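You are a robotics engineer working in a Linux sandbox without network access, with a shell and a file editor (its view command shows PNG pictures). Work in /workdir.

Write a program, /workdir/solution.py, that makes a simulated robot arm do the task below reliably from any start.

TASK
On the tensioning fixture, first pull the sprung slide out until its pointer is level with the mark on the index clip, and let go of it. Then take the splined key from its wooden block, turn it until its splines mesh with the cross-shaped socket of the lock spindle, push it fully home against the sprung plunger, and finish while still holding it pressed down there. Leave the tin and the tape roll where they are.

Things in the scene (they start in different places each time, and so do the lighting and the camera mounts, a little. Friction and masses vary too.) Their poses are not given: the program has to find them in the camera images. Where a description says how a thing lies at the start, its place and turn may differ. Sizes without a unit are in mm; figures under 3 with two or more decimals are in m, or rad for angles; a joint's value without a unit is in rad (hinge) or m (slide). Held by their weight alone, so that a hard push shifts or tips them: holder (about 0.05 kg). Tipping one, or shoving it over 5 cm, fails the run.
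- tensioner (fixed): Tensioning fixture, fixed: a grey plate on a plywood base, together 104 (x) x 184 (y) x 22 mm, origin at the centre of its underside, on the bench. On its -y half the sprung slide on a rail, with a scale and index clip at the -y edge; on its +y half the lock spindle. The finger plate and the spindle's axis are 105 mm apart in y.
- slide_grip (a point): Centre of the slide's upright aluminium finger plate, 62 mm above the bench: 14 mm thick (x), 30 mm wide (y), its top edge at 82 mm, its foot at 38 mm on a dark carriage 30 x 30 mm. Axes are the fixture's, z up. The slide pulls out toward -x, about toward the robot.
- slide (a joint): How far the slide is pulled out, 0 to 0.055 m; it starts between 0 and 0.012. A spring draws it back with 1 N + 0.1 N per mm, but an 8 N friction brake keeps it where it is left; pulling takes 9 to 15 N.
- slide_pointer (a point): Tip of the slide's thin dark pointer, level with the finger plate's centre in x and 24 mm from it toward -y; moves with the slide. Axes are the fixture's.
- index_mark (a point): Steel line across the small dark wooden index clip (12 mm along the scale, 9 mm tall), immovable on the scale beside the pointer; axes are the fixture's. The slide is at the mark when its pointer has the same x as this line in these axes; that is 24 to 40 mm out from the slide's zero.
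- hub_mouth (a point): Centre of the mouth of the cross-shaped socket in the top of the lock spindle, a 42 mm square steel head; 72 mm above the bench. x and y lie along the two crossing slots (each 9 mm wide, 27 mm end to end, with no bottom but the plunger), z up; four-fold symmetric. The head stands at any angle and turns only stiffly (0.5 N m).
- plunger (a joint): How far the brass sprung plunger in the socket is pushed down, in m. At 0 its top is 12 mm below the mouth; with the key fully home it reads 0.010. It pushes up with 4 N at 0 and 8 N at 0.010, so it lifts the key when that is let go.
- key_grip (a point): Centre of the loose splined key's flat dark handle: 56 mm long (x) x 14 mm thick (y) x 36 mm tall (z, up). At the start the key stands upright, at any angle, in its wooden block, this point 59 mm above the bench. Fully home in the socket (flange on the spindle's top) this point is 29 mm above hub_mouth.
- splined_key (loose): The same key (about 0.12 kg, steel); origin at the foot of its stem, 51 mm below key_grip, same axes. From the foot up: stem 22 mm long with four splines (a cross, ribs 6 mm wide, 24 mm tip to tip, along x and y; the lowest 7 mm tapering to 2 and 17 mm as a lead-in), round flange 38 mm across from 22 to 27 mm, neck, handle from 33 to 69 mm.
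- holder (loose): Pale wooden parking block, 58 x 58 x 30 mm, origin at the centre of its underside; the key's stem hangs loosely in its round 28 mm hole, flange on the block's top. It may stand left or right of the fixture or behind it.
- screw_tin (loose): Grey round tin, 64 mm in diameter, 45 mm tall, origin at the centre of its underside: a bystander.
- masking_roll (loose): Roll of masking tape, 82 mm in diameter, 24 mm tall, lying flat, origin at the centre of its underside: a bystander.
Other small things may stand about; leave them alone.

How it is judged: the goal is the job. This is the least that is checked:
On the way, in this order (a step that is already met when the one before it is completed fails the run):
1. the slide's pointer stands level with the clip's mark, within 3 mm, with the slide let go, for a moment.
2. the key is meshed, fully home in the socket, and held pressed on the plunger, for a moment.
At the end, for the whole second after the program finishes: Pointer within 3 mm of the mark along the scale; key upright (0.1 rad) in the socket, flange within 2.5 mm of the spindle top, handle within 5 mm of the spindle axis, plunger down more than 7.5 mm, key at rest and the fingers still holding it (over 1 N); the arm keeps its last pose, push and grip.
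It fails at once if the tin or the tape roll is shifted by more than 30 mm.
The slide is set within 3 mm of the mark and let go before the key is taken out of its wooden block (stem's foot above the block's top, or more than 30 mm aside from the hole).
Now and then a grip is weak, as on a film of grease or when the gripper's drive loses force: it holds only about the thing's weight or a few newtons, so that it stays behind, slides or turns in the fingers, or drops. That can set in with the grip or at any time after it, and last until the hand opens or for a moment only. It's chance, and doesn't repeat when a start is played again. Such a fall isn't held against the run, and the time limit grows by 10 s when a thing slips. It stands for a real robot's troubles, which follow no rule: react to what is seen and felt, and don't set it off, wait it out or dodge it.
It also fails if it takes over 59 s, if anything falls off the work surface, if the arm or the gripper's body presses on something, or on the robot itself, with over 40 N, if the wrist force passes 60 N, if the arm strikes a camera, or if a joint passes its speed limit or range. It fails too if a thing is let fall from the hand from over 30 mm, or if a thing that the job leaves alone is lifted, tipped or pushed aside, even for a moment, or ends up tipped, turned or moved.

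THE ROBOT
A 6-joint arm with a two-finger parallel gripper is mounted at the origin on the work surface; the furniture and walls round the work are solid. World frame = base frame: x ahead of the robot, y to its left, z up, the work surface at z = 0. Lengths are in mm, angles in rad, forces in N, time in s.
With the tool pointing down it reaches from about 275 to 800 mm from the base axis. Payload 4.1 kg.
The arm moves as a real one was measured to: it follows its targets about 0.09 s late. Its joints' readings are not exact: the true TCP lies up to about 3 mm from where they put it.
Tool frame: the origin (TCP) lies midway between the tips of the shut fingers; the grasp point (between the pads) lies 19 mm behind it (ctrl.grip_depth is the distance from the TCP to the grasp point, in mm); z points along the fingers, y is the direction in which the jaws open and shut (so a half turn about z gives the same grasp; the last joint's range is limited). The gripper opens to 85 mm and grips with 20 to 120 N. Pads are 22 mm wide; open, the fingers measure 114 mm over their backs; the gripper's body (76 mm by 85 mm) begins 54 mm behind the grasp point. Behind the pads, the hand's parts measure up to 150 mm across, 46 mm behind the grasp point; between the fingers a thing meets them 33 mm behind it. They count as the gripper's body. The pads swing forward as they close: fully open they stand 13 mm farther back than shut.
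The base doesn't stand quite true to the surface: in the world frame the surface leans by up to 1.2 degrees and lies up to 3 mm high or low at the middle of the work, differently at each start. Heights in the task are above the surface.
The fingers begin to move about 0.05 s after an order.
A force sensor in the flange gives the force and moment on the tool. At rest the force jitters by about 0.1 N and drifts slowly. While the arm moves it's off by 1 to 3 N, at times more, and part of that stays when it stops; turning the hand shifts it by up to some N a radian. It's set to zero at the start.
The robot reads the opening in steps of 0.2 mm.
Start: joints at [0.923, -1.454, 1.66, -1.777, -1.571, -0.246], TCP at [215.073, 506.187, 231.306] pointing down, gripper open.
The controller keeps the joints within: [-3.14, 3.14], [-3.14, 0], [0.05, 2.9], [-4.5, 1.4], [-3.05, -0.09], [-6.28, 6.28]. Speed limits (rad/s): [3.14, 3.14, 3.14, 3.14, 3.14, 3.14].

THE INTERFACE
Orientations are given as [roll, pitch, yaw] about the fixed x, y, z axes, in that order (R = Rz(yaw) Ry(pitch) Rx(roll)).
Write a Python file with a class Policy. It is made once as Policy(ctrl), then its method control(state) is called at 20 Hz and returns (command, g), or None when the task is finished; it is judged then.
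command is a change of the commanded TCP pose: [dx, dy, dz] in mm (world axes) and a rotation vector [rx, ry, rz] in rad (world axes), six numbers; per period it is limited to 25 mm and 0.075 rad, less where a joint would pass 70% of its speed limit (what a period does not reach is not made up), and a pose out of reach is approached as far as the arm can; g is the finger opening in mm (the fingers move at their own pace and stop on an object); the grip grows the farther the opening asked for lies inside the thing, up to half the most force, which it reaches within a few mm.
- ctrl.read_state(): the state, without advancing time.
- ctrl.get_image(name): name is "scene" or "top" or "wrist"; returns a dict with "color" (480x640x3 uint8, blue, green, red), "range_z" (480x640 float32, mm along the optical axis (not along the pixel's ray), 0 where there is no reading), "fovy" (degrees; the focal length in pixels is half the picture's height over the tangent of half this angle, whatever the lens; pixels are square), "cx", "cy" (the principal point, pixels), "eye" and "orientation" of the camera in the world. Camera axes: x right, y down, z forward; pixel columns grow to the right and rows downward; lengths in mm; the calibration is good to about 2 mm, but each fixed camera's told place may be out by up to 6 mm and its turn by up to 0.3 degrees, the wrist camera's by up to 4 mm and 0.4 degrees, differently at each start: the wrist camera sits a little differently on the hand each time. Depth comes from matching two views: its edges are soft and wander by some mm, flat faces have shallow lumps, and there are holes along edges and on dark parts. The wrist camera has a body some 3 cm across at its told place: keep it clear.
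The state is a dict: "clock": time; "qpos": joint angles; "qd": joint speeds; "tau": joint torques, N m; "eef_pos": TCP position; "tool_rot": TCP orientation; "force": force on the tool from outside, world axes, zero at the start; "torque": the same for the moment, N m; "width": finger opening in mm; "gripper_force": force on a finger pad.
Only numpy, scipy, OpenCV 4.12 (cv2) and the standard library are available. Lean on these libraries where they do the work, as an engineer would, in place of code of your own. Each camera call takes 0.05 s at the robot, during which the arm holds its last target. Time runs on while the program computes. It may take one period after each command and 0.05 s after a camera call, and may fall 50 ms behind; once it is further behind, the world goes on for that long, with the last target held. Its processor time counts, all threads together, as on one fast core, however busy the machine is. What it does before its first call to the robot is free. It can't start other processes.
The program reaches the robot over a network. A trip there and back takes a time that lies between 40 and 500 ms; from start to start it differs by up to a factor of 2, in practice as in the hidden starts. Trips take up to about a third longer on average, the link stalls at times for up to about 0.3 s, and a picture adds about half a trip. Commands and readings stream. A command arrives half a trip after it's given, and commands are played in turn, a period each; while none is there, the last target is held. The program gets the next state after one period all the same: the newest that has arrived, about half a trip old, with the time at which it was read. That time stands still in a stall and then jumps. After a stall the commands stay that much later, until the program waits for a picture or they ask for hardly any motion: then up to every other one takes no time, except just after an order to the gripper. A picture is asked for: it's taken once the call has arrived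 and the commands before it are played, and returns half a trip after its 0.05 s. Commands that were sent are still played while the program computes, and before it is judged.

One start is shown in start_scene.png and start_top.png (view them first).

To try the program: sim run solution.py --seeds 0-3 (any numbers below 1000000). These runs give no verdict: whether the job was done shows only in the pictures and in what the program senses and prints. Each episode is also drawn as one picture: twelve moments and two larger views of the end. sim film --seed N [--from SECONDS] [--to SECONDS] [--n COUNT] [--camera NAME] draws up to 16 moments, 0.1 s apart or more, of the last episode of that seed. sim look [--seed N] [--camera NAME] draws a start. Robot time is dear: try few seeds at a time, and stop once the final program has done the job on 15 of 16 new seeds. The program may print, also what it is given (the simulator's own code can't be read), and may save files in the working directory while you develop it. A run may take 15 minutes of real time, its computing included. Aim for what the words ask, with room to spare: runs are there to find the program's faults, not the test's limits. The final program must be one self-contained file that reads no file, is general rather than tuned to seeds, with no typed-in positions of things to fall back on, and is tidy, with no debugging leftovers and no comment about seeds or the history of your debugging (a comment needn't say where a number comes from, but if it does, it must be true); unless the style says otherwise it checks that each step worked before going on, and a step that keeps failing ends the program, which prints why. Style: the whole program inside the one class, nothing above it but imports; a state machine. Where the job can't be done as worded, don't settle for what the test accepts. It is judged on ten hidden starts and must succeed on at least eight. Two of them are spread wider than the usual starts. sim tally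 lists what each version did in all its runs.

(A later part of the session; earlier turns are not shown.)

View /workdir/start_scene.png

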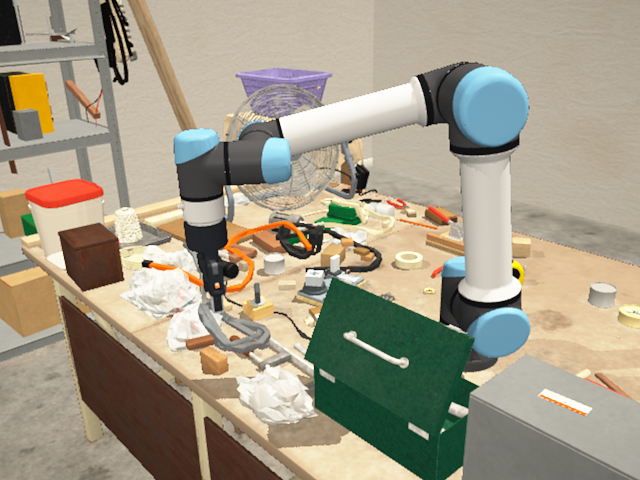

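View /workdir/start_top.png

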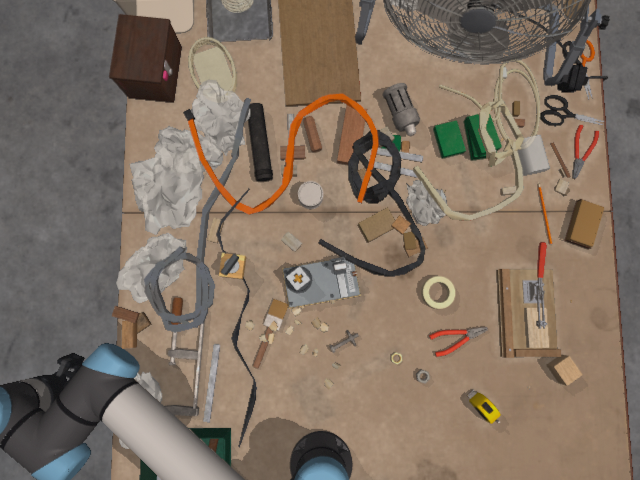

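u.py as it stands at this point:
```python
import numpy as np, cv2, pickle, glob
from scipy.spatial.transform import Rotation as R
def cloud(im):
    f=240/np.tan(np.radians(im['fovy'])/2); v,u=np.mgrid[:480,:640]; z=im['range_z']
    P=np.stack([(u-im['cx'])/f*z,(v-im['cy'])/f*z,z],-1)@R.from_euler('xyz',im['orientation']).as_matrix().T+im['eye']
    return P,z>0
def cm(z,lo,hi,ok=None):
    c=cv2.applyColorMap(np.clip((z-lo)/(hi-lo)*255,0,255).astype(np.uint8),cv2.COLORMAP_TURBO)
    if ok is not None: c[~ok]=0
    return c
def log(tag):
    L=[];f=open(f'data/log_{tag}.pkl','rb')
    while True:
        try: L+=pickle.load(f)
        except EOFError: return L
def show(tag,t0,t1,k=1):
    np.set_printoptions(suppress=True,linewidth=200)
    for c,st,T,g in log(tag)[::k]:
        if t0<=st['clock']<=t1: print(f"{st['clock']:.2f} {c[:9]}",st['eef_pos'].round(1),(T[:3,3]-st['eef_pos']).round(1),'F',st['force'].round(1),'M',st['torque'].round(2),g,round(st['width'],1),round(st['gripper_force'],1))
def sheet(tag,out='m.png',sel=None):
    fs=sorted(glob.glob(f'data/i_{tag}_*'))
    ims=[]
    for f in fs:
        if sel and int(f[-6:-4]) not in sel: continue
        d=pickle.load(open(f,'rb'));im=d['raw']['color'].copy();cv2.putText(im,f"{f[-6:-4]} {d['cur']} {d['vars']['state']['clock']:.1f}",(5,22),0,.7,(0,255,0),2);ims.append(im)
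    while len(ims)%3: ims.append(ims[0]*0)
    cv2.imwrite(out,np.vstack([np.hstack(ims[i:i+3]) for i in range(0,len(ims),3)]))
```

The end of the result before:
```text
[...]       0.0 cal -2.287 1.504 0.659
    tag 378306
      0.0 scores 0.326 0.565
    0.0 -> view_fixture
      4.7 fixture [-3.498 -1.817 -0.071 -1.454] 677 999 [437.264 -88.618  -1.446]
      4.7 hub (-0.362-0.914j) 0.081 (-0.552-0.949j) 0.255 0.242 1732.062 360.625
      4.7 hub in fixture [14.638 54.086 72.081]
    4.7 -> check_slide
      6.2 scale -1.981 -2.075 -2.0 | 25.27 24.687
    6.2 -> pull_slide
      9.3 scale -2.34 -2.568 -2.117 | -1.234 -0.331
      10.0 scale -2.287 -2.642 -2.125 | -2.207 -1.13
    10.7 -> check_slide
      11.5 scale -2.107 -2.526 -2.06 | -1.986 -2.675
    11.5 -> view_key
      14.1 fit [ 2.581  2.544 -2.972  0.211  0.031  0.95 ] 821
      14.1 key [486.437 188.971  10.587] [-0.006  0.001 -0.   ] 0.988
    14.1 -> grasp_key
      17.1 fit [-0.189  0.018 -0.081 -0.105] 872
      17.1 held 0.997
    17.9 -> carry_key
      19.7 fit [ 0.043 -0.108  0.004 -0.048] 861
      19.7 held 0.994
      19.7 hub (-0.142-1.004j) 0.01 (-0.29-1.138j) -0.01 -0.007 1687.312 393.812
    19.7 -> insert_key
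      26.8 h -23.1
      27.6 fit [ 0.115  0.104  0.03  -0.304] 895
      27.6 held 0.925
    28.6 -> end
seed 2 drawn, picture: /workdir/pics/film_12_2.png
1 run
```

```bash
cd /workdir; python3 -c "
from u import *
show(378306,6.8,11,2);show(378306,15.4,17.5,2);show(378306,20.5,29,3);sheet(378306)"
```

View /workdir/m.png

View /workdir/pics/film_12_2.png

```text
6.83 pull_slid [ 454.3 -142.8   75.5] [ -0.    0.3 -25.5] F [-2.2  0.4  1. ] M [-0.02 -0.02  0.  ] 40.0 40.0 0.0
6.93 pull_slid [ 454.2 -142.6   65.1] [  0.1   0.2 -20.1] F [-2.6  0.7  0.9] M [-0.03 -0.02  0.  ] 40.0 40.0 0.0
7.05 pull_slid [ 454.3 -142.5   54. ] [ 0.   0.1 -9.6] F [-2.6  0.6 -0.1] M [-0.01 -0.02  0.  ] 40.0 40.0 0.0
7.15 pull_slid [ 454.2 -142.4   47.1] [ 0.1 -0.  -2.7] F [-2.1  1.1  0.2] M [-0.04 -0.02 -0.  ] 40.0 40.0 0.0
7.24 pull_slid [ 454.2 -142.4   44.6] [ 0.1 -0.  -0.3] F [-3.2  0.6  0.1] M [-0.03 -0.02 -0.  ] 40.0 40.0 0.0
7.35 pull_slid [ 454.3 -142.4   44.3] [ 0. -0.  0.] F [-3.3  0.9  0.4] M [-0.03  0.    0.02] 12.0 40.0 0.0
7.45 pull_slid [ 454.3 -142.4   44.3] [ 0. -0.  0.] F [-3.3  0.9  0.3] M [-0.03 -0.03 -0.01] 12.0 40.0 0.0
7.54 pull_slid [ 454.3 -142.4   44.4] [-0.  0. -0.] F [-3.3  0.9  0.2] M [-0.03 -0.02 -0.  ] 12.0 37.6 0.0
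7.64 pull_slid [ 454.3 -142.4   44.4] [-0.  0. -0.] F [-3.   0.9  0.3] M [-0.04 -0.03  0.  ] 12.0 23.0 0.0
7.74 pull_slid [ 454.3 -142.4   44.4] [-0.   0.  -0.1] F [-6.6  2.   4.1] M [0.24 0.51 0.13] 12.0 13.4 58.5
7.85 pull_slid [ 454.3 -142.4   44.4] [-0.  -0.  -0.1] F [-6.1  2.   3.5] M [0.15 0.43 0.12] 12.0 13.4 58.5
7.95 pull_slid [ 454.3 -142.4   44.4] [-0.4  0.1 -0.1] F [-6.1  1.9  3.6] M [0.16 0.42 0.13] 12.0 13.4 58.5
8.03 pull_slid [ 454.3 -142.4   44.4] [-1.7  0.3 -0.1] F [-6.   1.8  3.8] M [0.17 0.41 0.11] 12.0 13.4 58.5
8.12 pull_slid [ 454.2 -142.5   44.4] [-3.6  0.6 -0.1] F [-3.3  1.2  1.6] M [-0.03 -0.19  0.15] 12.0 13.4 58.5
8.25 pull_slid [ 453.7 -142.4   44.5] [-5.7  1.  -0.1] F [ 6.1 -1.6 -6.8] M [-0.74 -2.54  0.09] 12.0 13.4 58.4
8.33 pull_slid [ 452.5 -142.2   44.5] [-7.5  1.2 -0.1] F [ 6.9 -2.  -7.3] M [-0.71 -2.6   0.1 ] 12.0 13.4 58.4
8.44 pull_slid [ 450.  -141.8   44.4] [-8.4  1.3 -0.1] F [ 8.6 -2.4 -8.4] M [-0.74 -2.69  0.09] 12.0 13.4 58.4
8.55 pull_slid [ 447.  -141.3   44.4] [-8.7  1.4 -0.1] F [ 8.3 -2.3 -9.2] M [-0.74 -2.78  0.1 ] 12.0 13.4 58.4
8.62 pull_slid [ 444.6 -140.9   44.4] [-9.5  1.5 -0.1] F [ 8.4 -2.8 -9.2] M [-0.79 -2.85  0.08] 12.0 13.4 58.4
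8.75 pull_slid [ 440.5 -140.2   44.4] [-8.2  1.3 -0.1] F [  9.2  -2.6 -10.5] M [-0.8  -2.97  0.09] 12.0 13.4 58.4
8.83 pull_slid [ 437.7 -139.8   44.4] [-7.8  1.2 -0.1] F [ 9.3 -3.  -9.7] M [-0.81 -3.01  0.1 ] 12.0 13.4 58.4
8.93 pull_slid [ 434.6 -139.3   44.4] [-6.3  1.  -0.1] F [ 10.1  -2.1 -11. ] M [-0.83 -3.07  0.08] 12.0 13.4 58.4
9.05 pull_slid [ 431.6 -138.8   44.4] [-4.1  0.6 -0.1] F [  9.6  -2.6 -10.9] M [-0.84 -3.12  0.08] 12.0 13.4 58.4
9.15 pull_slid [ 429.7 -138.5   44.5] [-2.3  0.4 -0.1] F [  9.6  -3.  -10.5] M [-0.86 -3.12  0.09] 12.0 13.4 58.4
9.25 pull_slid [ 428.5 -138.3   44.5] [-1.1  0.2 -0.1] F [  9.6  -2.8 -10.8] M [-0.87 -3.12  0.1 ] 12.0 13.4 58.4
9.34 pull_slid [ 428.1 -138.2   44.5] [-0.8  0.1 -0.1] F [  9.4  -2.7 -10.5] M [-0.86 -3.11  0.08] 12.0 13.4 58.4
9.62 pull_slid [ 428.  -138.2   44.5] [-1.4  0.2 -0.1] F [  9.3  -2.7 -10.4] M [-0.83 -3.11  0.1 ] 12.0 13.4 58.4
9.73 pull_slid [ 428.  -138.2   44.5] [-1.5  0.2 -0.1] F [  9.1  -2.9 -10.4] M [-0.83 -3.12  0.09] 12.0 13.4 58.4
9.84 pull_slid [ 427.9 -138.2   44.5] [-1.4  0.2 -0.1] F [  9.4  -2.9 -10.4] M [-0.84 -3.14  0.1 ] 12.0 13.4 58.4
9.95 pull_slid [ 427.4 -138.1   44.5] [-0.9  0.1 -0.1] F [  9.3  -2.5 -10.9] M [-0.84 -3.13  0.09] 12.0 13.4 58.4
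10.24 pull_slid [ 427.2 -138.1   44.5] [-0.7  0.1 -0.1] F [  9.5  -2.7 -10.6] M [-0.86 -3.13  0.1 ] 40.0 13.4 58.4
10.33 pull_slid [ 427.2 -138.1   44.5] [-0.7  0.1 -0.1] F [  9.7  -3.3 -16. ] M [-1.01 -3.12  0.09] 40.0 13.9 15.5
10.44 pull_slid [ 426.5 -138.    44.3] [-0. -0.  0.] F [-2.2  0.1 -0.1] M [-0.01 -0.   -0.01] 40.0 29.2 0.0
10.54 pull_slid [ 426.5 -138.    44.4] [-0. -0. -0.] F [-2.6  0.1 -0.4] M [-0.   -0.04  0.03] 40.0 40.0 0.0
10.63 pull_slid [ 426.5 -138.    44.4] [-0. -0.  0.] F [-2.9  0.1 -0.7] M [-0.02 -0.01 -0.  ] 40.0 40.0 0.0
10.73 check_sli [ 426.5 -138.    44.4] [-0.  -0.   1.3] F [-2.6  0.3 -0.3] M [-0.04 -0.03 -0.  ] 40.0 40.0 0.0
10.83 check_sli [ 426.5 -138.    44.4] [ 0.1 -0.1 10.7] F [-2.6  0.1 -0.3] M [-0.02 -0.02  0.  ] 40.0 40.0 0.0
10.93 check_sli [ 426.4 -137.9   45. ] [ 0.4 -0.4 25.3] F [-2.5 -0.1 -1.4] M [-0.03 -0.04  0.01] 40.0 40.0 0.0
15.48 grasp_key [486.2 188.6  50.2] [ 0.1  0.1 -7.3] F [-1.6  1.7  1.3] M [-0.02 -0.01  0.02] 40.0 40.0 0.0
15.58 grasp_key [486.2 188.6  45. ] [ 0.   0.  -2.1] F [-1.5  2.  -0.1] M [-0.04 -0.01  0.04] 40.0 40.0 0.0
15.68 grasp_key [486.1 188.7  43. ] [ 0.1  0.  -0.1] F [-0.9  1.8  0. ] M [-0.04 -0.01  0.02] 40.0 40.0 0.0
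15.78 grasp_key [486.2 188.7  42.9] [0. 0. 0.] F [-1.1  1.7 -0.1] M [-0.03  0.    0.02] 0.0 40.0 0.0
15.88 grasp_key [486.3 188.7  42.9] [-0. -0. -0.] F [-1.6  1.8  0.1] M [-0.03  0.01  0.03] 0.0 40.0 0.0
15.97 grasp_key [486.2 188.7  42.9] [-0. -0. -0.] F [-1.4  1.8 -0.1] M [-0.04  0.    0.03] 0.0 30.4 0.0
16.07 grasp_key [486.3 188.7  42.9] [-0. -0. -0.] F [-1.4  3.1  0.4] M [0.31 0.01 0.03] 0.0 15.5 1.5
16.18 grasp_key [486.4 188.7  43. ] [-0.1 -0.  -0.1] F [-1.4  1.8  1.8] M [-0.03 -0.01  0.03] 0.0 13.3 59.8
16.27 grasp_key [486.4 188.7  43. ] [-0.1 -0.   0.6] F [-1.4  1.4  1.8] M [-0.03 -0.    0.01] 0.0 13.3 59.8
16.38 grasp_key [486.4 188.7  43. ] [-0.2 -0.1  5.9] F [-1.4  1.8  1.9] M [-0.02 -0.    0.04] 0.0 13.3 59.8
16.48 grasp_key [486.2 188.7  43.2] [-0.1 -0.1 14.7] F [-1.2  1.7 -1.4] M [-0.02 -0.01  0.03] 0.0 13.3 59.4
16.58 grasp_key [486.  188.6  46.2] [ 0.1 -0.1 21.5] F [-1.4  2.1 -2. ] M [-0.04 -0.    0.04] 0.0 13.3 59.4
16.68 grasp_key [486.  188.5  52.9] [ 0.  -0.2 22.3] F [-1.3  1.5 -2.3] M [-0.04 -0.01  0.02] 0.0 13.3 59.4
16.78 grasp_key [486.  188.5  63.1] [-0.  -0.1 14.8] F [-1.8  0.9 -1.8] M [-0.03  0.01  0.03] 0.0 13.3 59.4
16.79 grasp_key [486.1 188.5  63.9] [-0.  -0.1 13.9] F [-1.2  1.1 -1.8] M [-0.04  0.    0.03] 0.0 13.3 59.4
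16.98 grasp_key [486.2 188.4  76.6] [-0.2 -0.   1.3] F [-0.8  1.6 -1.6] M [-0.03 -0.01  0.02] 0.0 13.3 59.4
17.08 grasp_key [486.  188.3  77.4] [0.  0.  0.5] F [-1.1  2.  -2. ] M [-0.04  0.    0.  ] 0.0 13.3 59.4
17.41 grasp_key [485.9 188.3  77.8] [ 0.  -0.   5.5] F [-1.2  1.9 -2.3] M [-0.06 -0.02  0.02] 0.0 13.3 59.4
20.53 insert_ke [474.3 -36.7 122.4] [-14.1  -1.1  -3.9] F [-0.8  1.4 -2.4] M [-0.05  0.08  0.  ] 0.0 13.3 59.4
20.68 insert_ke [462.7 -37.5 119.2] [-2.5 -0.2 -3.9] F [-1.3  2.  -1.8] M [-0.04  0.12  0.01] 0.0 13.3 59.4
20.82 insert_ke [460.3 -37.8 118. ] [-0.1  0.1 -9.2] F [-1.5  1.7 -1. ] M [-0.04  0.03  0.03] 0.0 13.3 59.4
20.98 insert_ke [460.2 -37.7 112.5] [ 0.   0.  -6.9] F [-0.8  1.8 -1.4] M [-0.02 -0.    0.02] 0.0 13.3 59.4
21.12 insert_ke [460.1 -37.6 107.1] [ 0.1 -0.  -1.5] F [-1.2  1.9 -1.4] M [-0.04  0.    0.01] 0.0 13.3 59.4
21.27 insert_ke [460.1 -37.6 105.4] [ 0.1 -0.1 -0.2] F [-1.6  1.6 -1.1] M [-0.02  0.01  0.03] 0.0 13.3 59.4
21.43 insert_ke [460.1 -37.6 105.4] [ 0.1 -0.  -1.1] F [-1.4  1.8 -1.1] M [-0.03 -0.    0.02] 0.0 13.3 59.4
21.57 insert_ke [460.2 -37.6 104.8] [ 0.  -0.  -1.4] F [-1.7  1.6 -1.3] M [-0.03 -0.01  0.02] 0.0 13.3 59.4
21.73 insert_ke [460.2 -37.6 103.9] [ 0.1 -0.  -1.3] F [-1.3  1.8 -0.8] M [-0.01 -0.01  0.03] 0.0 13.3 59.4
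21.88 insert_ke [460.2 -37.6 103. ] [ 0.1 -0.  -1.4] F [-0.8  0.9 -0.8] M [-0.03 -0.01  0.03] 0.0 13.3 59.4
22.02 insert_ke [460.2 -37.6 102.1] [ 0.1 -0.  -1.4] F [-1.1  0.6 -0.9] M [-0.03 -0.    0.01] 0.0 13.3 59.4
22.18 insert_ke [460.2 -37.6 101.2] [ 0.1 -0.  -1.3] F [-1.2  1.6 -0.9] M [-0.02 -0.01  0.01] 0.0 13.3 59.4
22.32 insert_ke [460.1 -37.6 100.3] [ 0.1 -0.  -1.4] F [-1.   1.3 -0.6] M [-0.02 -0.    0.  ] 0.0 13.3 59.4
22.48 insert_ke [460.2 -37.6  99.4] [ 0.1 -0.  -1.4] F [-1.2  0.9 -1. ] M [-0.02 -0.01  0.02] 0.0 13.3 59.4
22.63 insert_ke [460.1 -37.5  98.5] [ 0.1 -0.  -1.3] F [-1.4  1.1 -1.3] M [-0.03 -0.02  0.04] 0.0 13.3 59.4
22.77 insert_ke [460.1 -37.5  97.7] [ 0.1 -0.  -1.4] F [-1.4  0.7 -0.9] M [-0.02 -0.    0.01] 0.0 13.3 59.4
22.93 insert_ke [460.1 -37.5  96.7] [ 0.1 -0.  -1.3] F [-1.1  1.1 -0.9] M [-0.02 -0.01  0.02] 0.0 13.3 59.4
23.08 insert_ke [460.2 -37.5  95.8] [ 0.1 -0.  -1.4] F [-1.2  1.5 -0.9] M [-0.02 -0.02  0.02] 0.0 13.3 59.4
23.22 insert_ke [460.2 -37.5  95. ] [ 0.1 -0.  -1.5] F [-1.3  1.7 -0.6] M [-0.02 -0.01  0.03] 0.0 13.3 59.4
23.37 insert_ke [460.2 -37.5  94.1] [ 0.1 -0.  -1.5] F [-1.6  2.  -0.1] M [-0.02 -0.02  0.04] 0.0 13.3 59.4
23.53 insert_ke [460.2 -37.5  93.1] [ 0.1 -0.  -1.4] F [-1.3  1.3 -0.5] M [-0.01 -0.    0.02] 0.0 13.3 59.4
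23.68 insert_ke [460.2 -37.5  92.2] [ 0.  -0.  -1.4] F [-1.4  1.6 -0.5] M [-0.02 -0.01  0.02] 0.0 13.3 59.4
23.82 insert_ke [460.3 -37.5  91.5] [-0.1  0.  -1.6] F [-2.3  1.4  3.3] M [0.06 0.14 0.02] 0.0 13.3 59.8
23.98 insert_ke [460.3 -37.5  90.7] [-0.1  0.  -1.7] F [-2.2  1.7  3.6] M [0.05 0.17 0.03] 0.0 13.3 59.8
24.12 insert_ke [460.3 -37.5  89.8] [-0.1  0.1 -1.7] F [-1.5  2.   4.3] M [0.09 0.19 0.03] 0.0 13.3 59.8
24.24 insert_ke [460.3 -37.5  89.1] [-0.1  0.  -1.9] F [-1.7  2.3  4.3] M [0.1  0.23 0.01] 0.0 13.3 59.9
24.43 insert_ke [460.4 -37.5  88.1] [-0.1  0.  -1.7] F [-2.   1.8  4.7] M [0.09 0.25 0.05] 0.0 13.3 60.0
24.58 insert_ke [460.4 -37.5  87.2] [-0.2  0.  -1.7] F [-1.8  1.5  4.9] M [0.11 0.26 0.02] 0.0 13.3 60.0
24.73 insert_ke [460.4 -37.5  86.3] [-0.2  0.1 -1.7] F [-2.1  1.3  4.9] M [0.12 0.28 0.04] 0.0 13.3 60.1
24.88 insert_ke [460.4 -37.5  85.4] [-0.2  0.  -1.1] F [-2.1  1.8  5.8] M [0.14 0.3  0.02] 0.0 13.3 60.1
25.03 insert_ke [460.4 -37.5  84.7] [-0.2  0.1 -0.8] F [-2.   1.5  5.7] M [0.14 0.28 0.03] 0.0 13.3 60.2
25.06 insert_ke [460.4 -37.5  84.7] [-0.2  0.  -1. ] F [-2.   1.5  5.6] M [0.15 0.3  0.02] 0.0 13.3 60.2
25.33 insert_ke [460.4 -37.5  84.3] [-0.2  0.1 -0.9] F [-1.8  1.5  5.7] M [0.14 0.32 0.03] 0.0 13.3 60.2
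25.48 insert_ke [460.4 -37.5  84. ] [-0.2  0.1 -1. ] F [-2.4  1.7  5.6] M [0.15 0.32 0.04] 0.0 13.3 60.2
25.62 insert_ke [460.4 -37.5  83.7] [-0.2  0.1 -1. ] F [-2.4  1.8  5.9] M [0.15 0.34 0.02] 0.0 13.3 60.2
25.77 insert_ke [460.4 -37.5  83.4] [-0.2  0.1 -1. ] F [-2.4  1.6  6. ] M [0.15 0.33 0.03] 0.0 13.3 60.3
25.93 insert_ke [460.5 -37.5  83.1] [-0.2  0.1 -1. ] F [-1.9  1.6  6.2] M [0.15 0.33 0.  ] 0.0 13.3 60.3
26.08 insert_ke [460.4 -37.5  82.8] [-0.2  0.1 -1. ] F [-2.1  1.5  6.4] M [0.18 0.35 0.02] 0.0 13.3 60.3
26.23 insert_ke [460.5 -37.5  82.5] [-0.2  0.1 -1. ] F [-2.   1.4  6.7] M [0.17 0.36 0.02] 0.0 13.3 60.3
26.37 insert_ke [460.5 -37.5  82.3] [-0.3  0.1 -1.1] F [-2.3  1.5  6. ] M [0.17 0.35 0.02] 0.0 13.3 60.3
26.52 insert_ke [460.5 -37.5  82. ] [-0.2  0.1 -1. ] F [-2.3  1.5  6.1] M [0.15 0.35 0.03] 0.0 13.3 60.4
26.68 insert_ke [460.5 -37.5  81.7] [-0.2  0.1 -1.1] F [-2.8  1.   7.6] M [0.17 0.4  0.03] 0.0 13.3 60.6
26.82 insert_ke [460.6 -37.6  81.7] [-0.4  0.1 -1.2] F [-3.3  0.9 11.4] M [0.19 0.52 0.04] 0.0 13.3 61.2
26.98 insert_ke [460.8 -37.6  81.6] [-0.6  0.2 -1.2] F [-4.   1.2 15.5] M [0.28 0.7  0.03] 0.0 13.3 61.8
27.12 insert_ke [461.  -37.7  81.6] [-0.8  0.3 -1.1] F [-4.6  1.2 19.1] M [0.37 0.85 0.05] 0.0 13.3 62.4
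27.28 insert_ke [461.  -37.7  81.5] [-0.8  0.3 -1.1] F [-4.6  1.5 19.4] M [0.4  0.9  0.04] 0.0 13.3 62.5
27.43 insert_ke [461.  -37.7  81.6] [-0.8  0.3 -1.1] F [-4.6  1.2 19.2] M [0.37 0.91 0.06] 0.0 13.3 62.4
27.58 insert_ke [461.  -37.7  81.6] [-0.8  0.3 -1.1] F [-4.7  1.3 19.2] M [0.4  0.9  0.05] 0.0 13.3 62.4
27.92 insert_ke [461.  -37.7  81.6] [-0.8  0.3 -1.1] F [-4.8  1.3 19.5] M [0.4  0.92 0.05] 0.0 13.3 62.4
28.07 insert_ke [461.  -37.7  81.6] [-0.8  0.3 -1.1] F [-4.6  1.4 19.4] M [0.4  0.89 0.04] 0.0 13.3 62.4
28.23 insert_ke [461.  -37.7  81.5] [-0.8  0.3 -1.1] F [-4.4  1.3 19.5] M [0.39 0.89 0.05] 0.0 13.3 62.4
28.36 insert_ke [461.  -37.7  81.5] [-0.8  0.3 -1.1] F [-4.8  1.4 19.2] M [0.37 0.89 0.04] 0.0 13.3 62.4
28.52 insert_ke [461.  -37.7  81.6] [-0.8  0.3 -1.1] F [-4.7  1.2 19.5] M [0.4  0.91 0.04] 0.0 13.3 62.4
```

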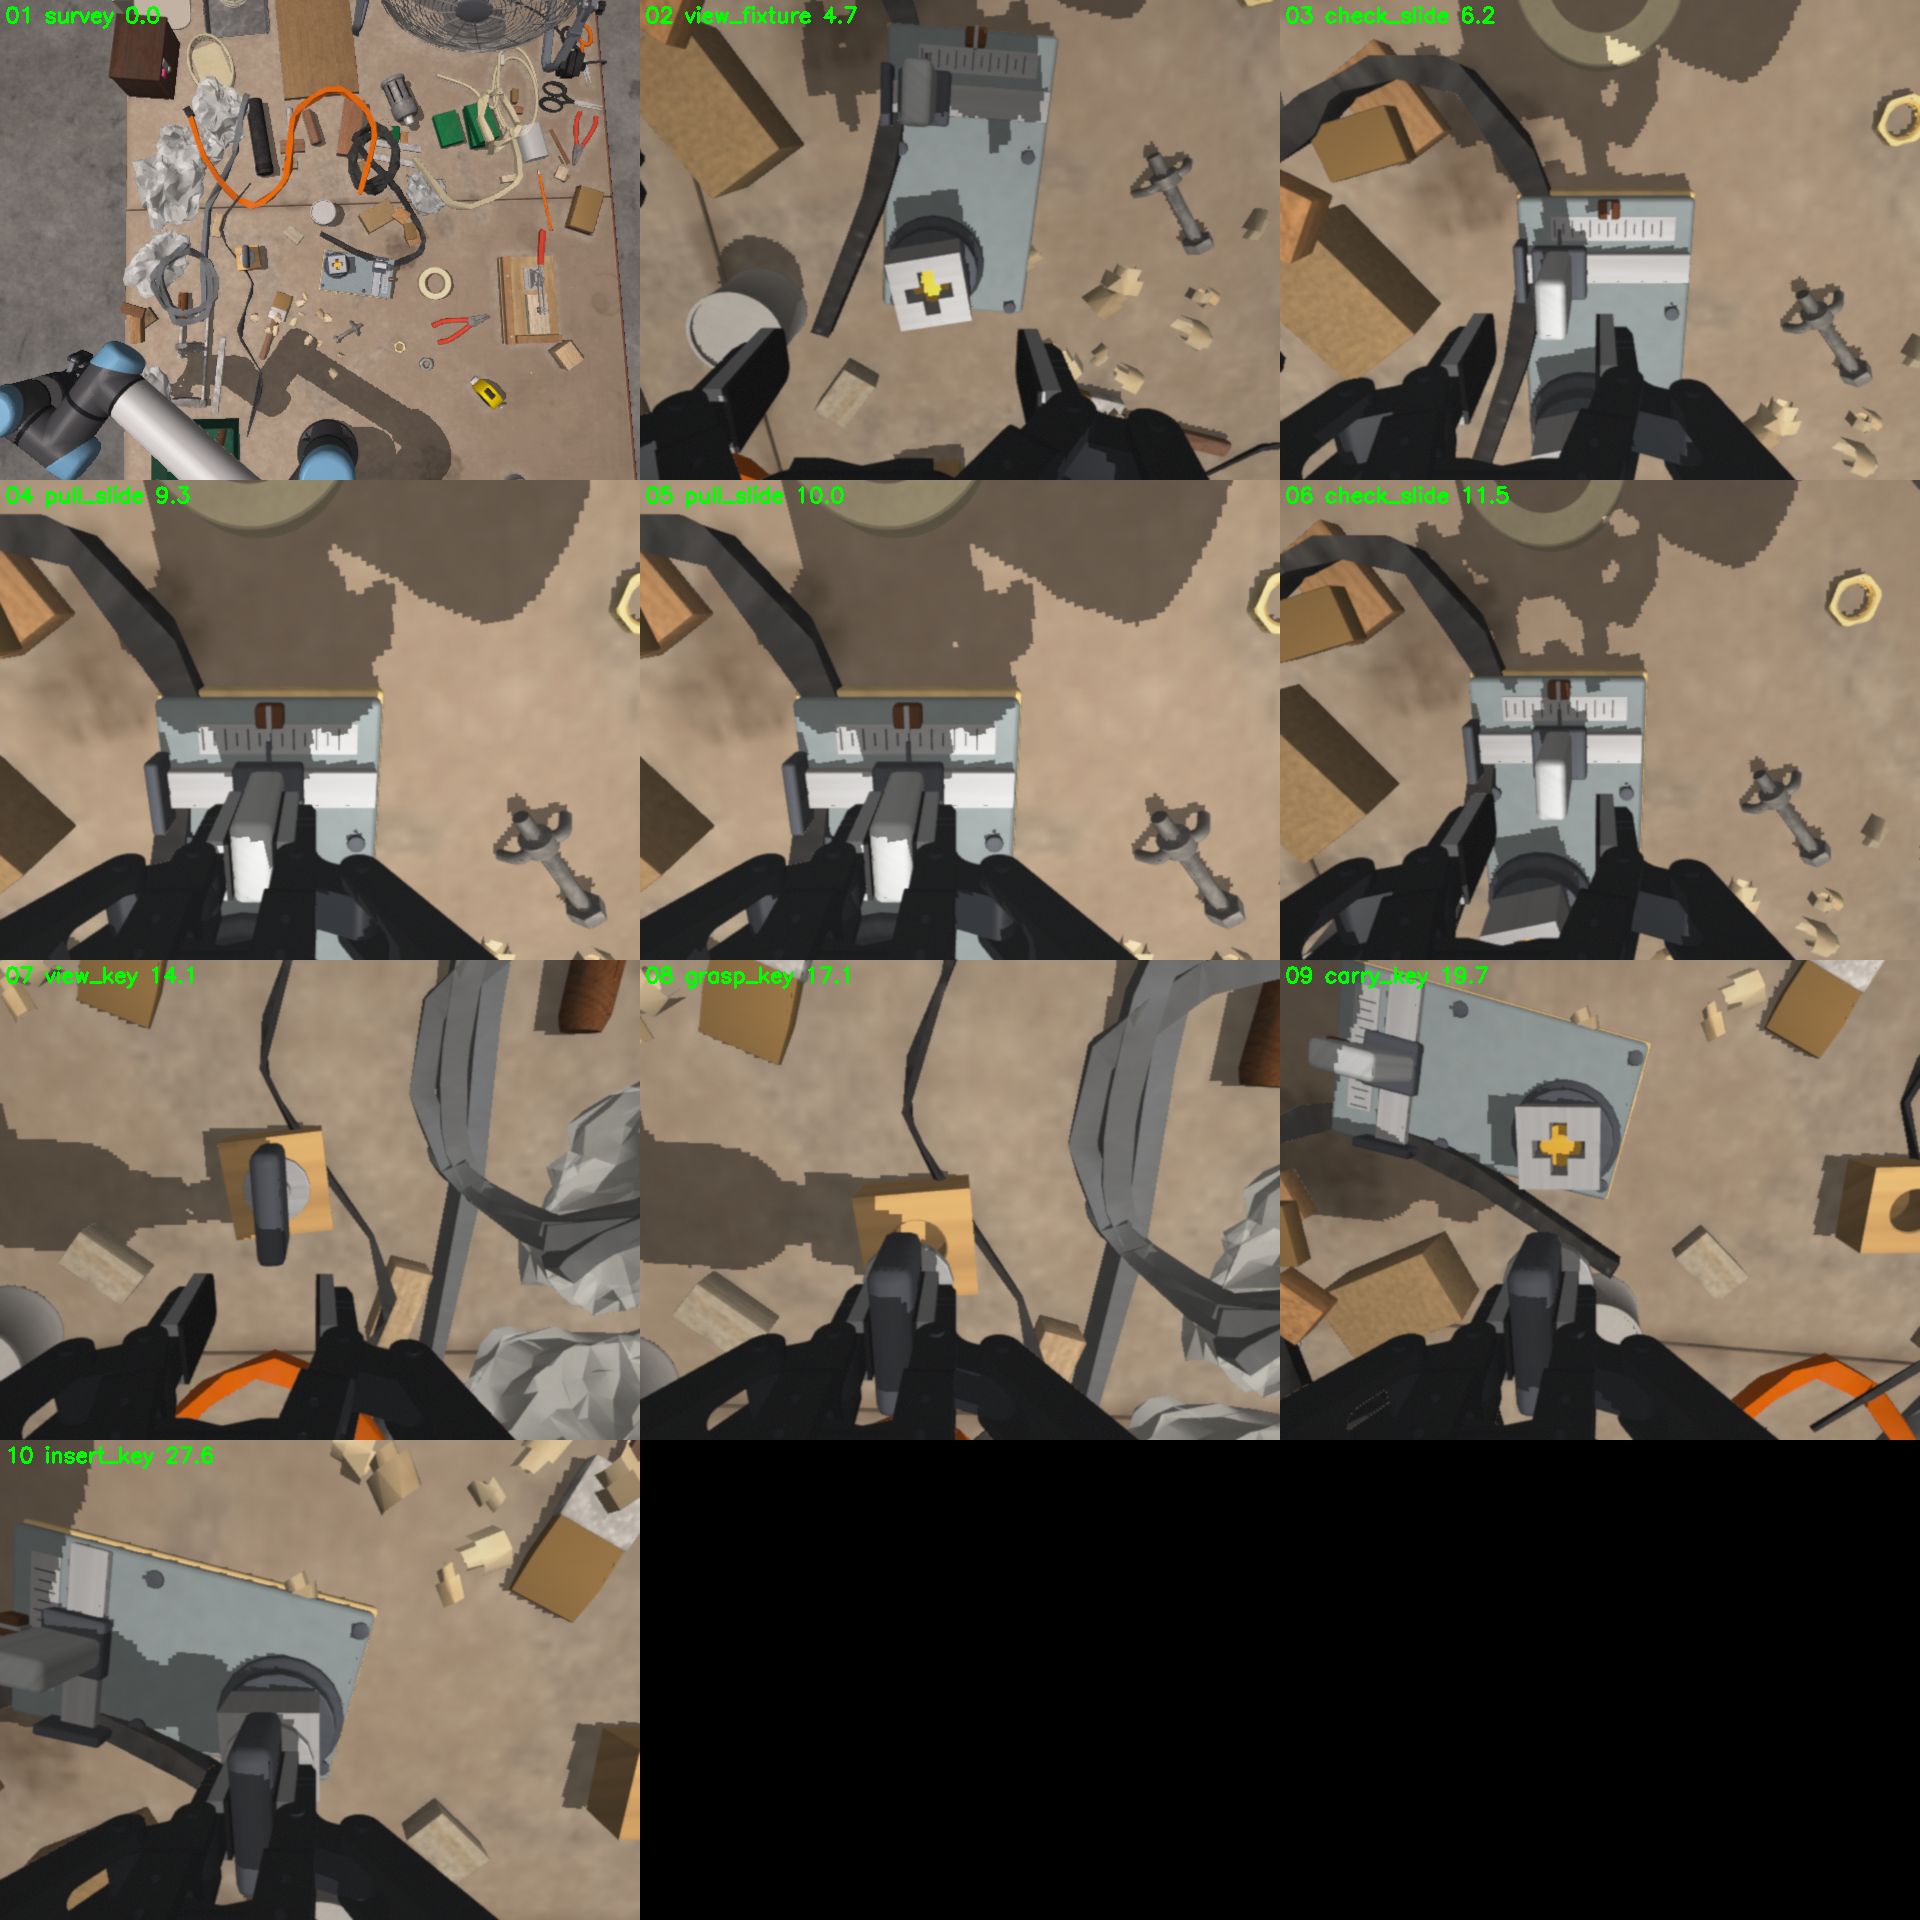

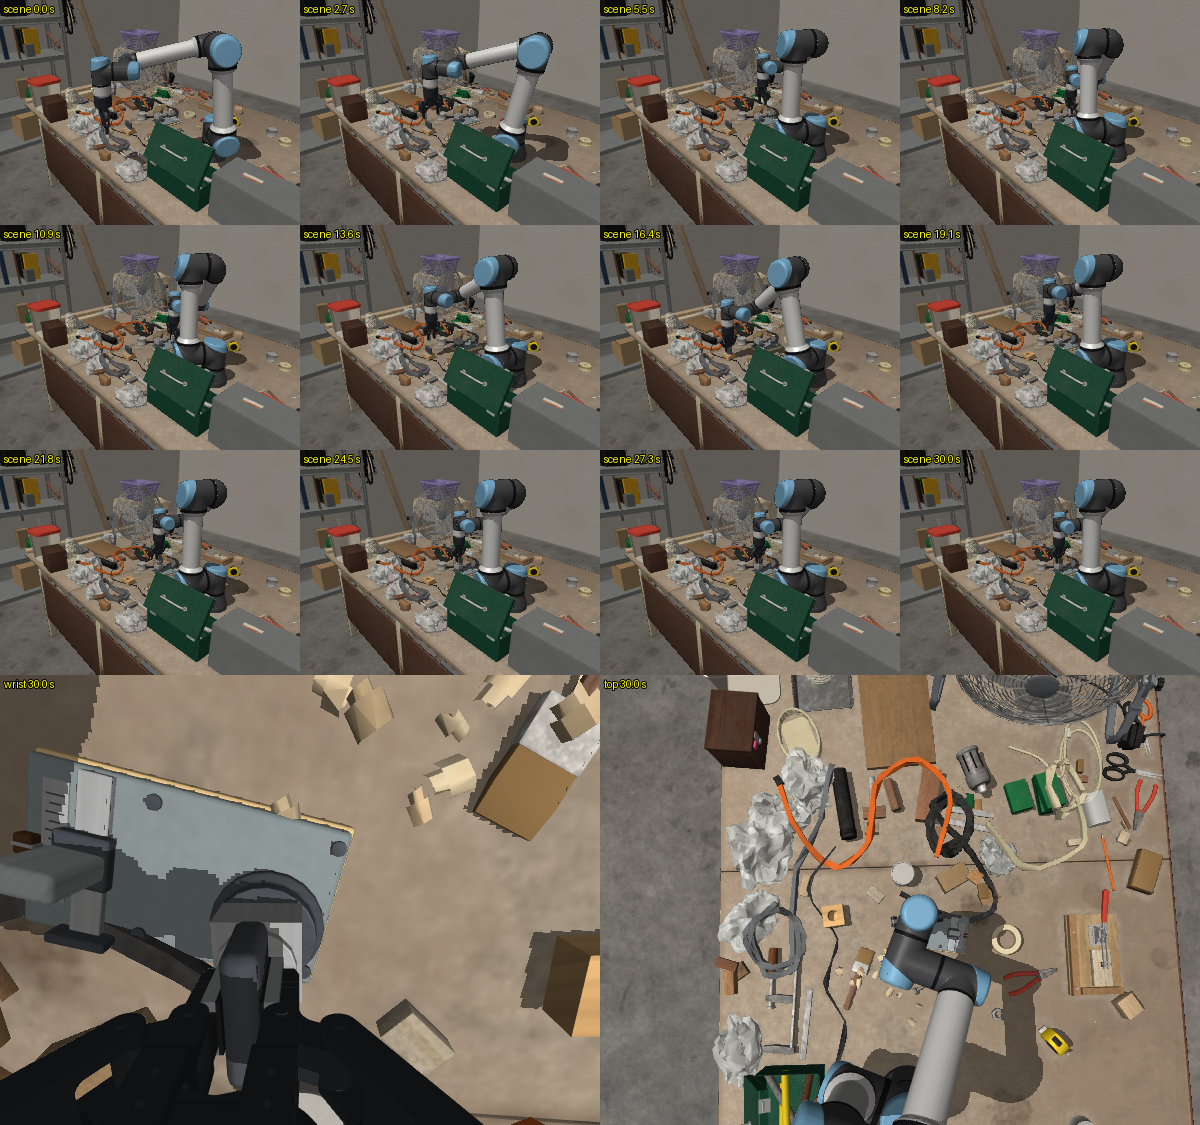

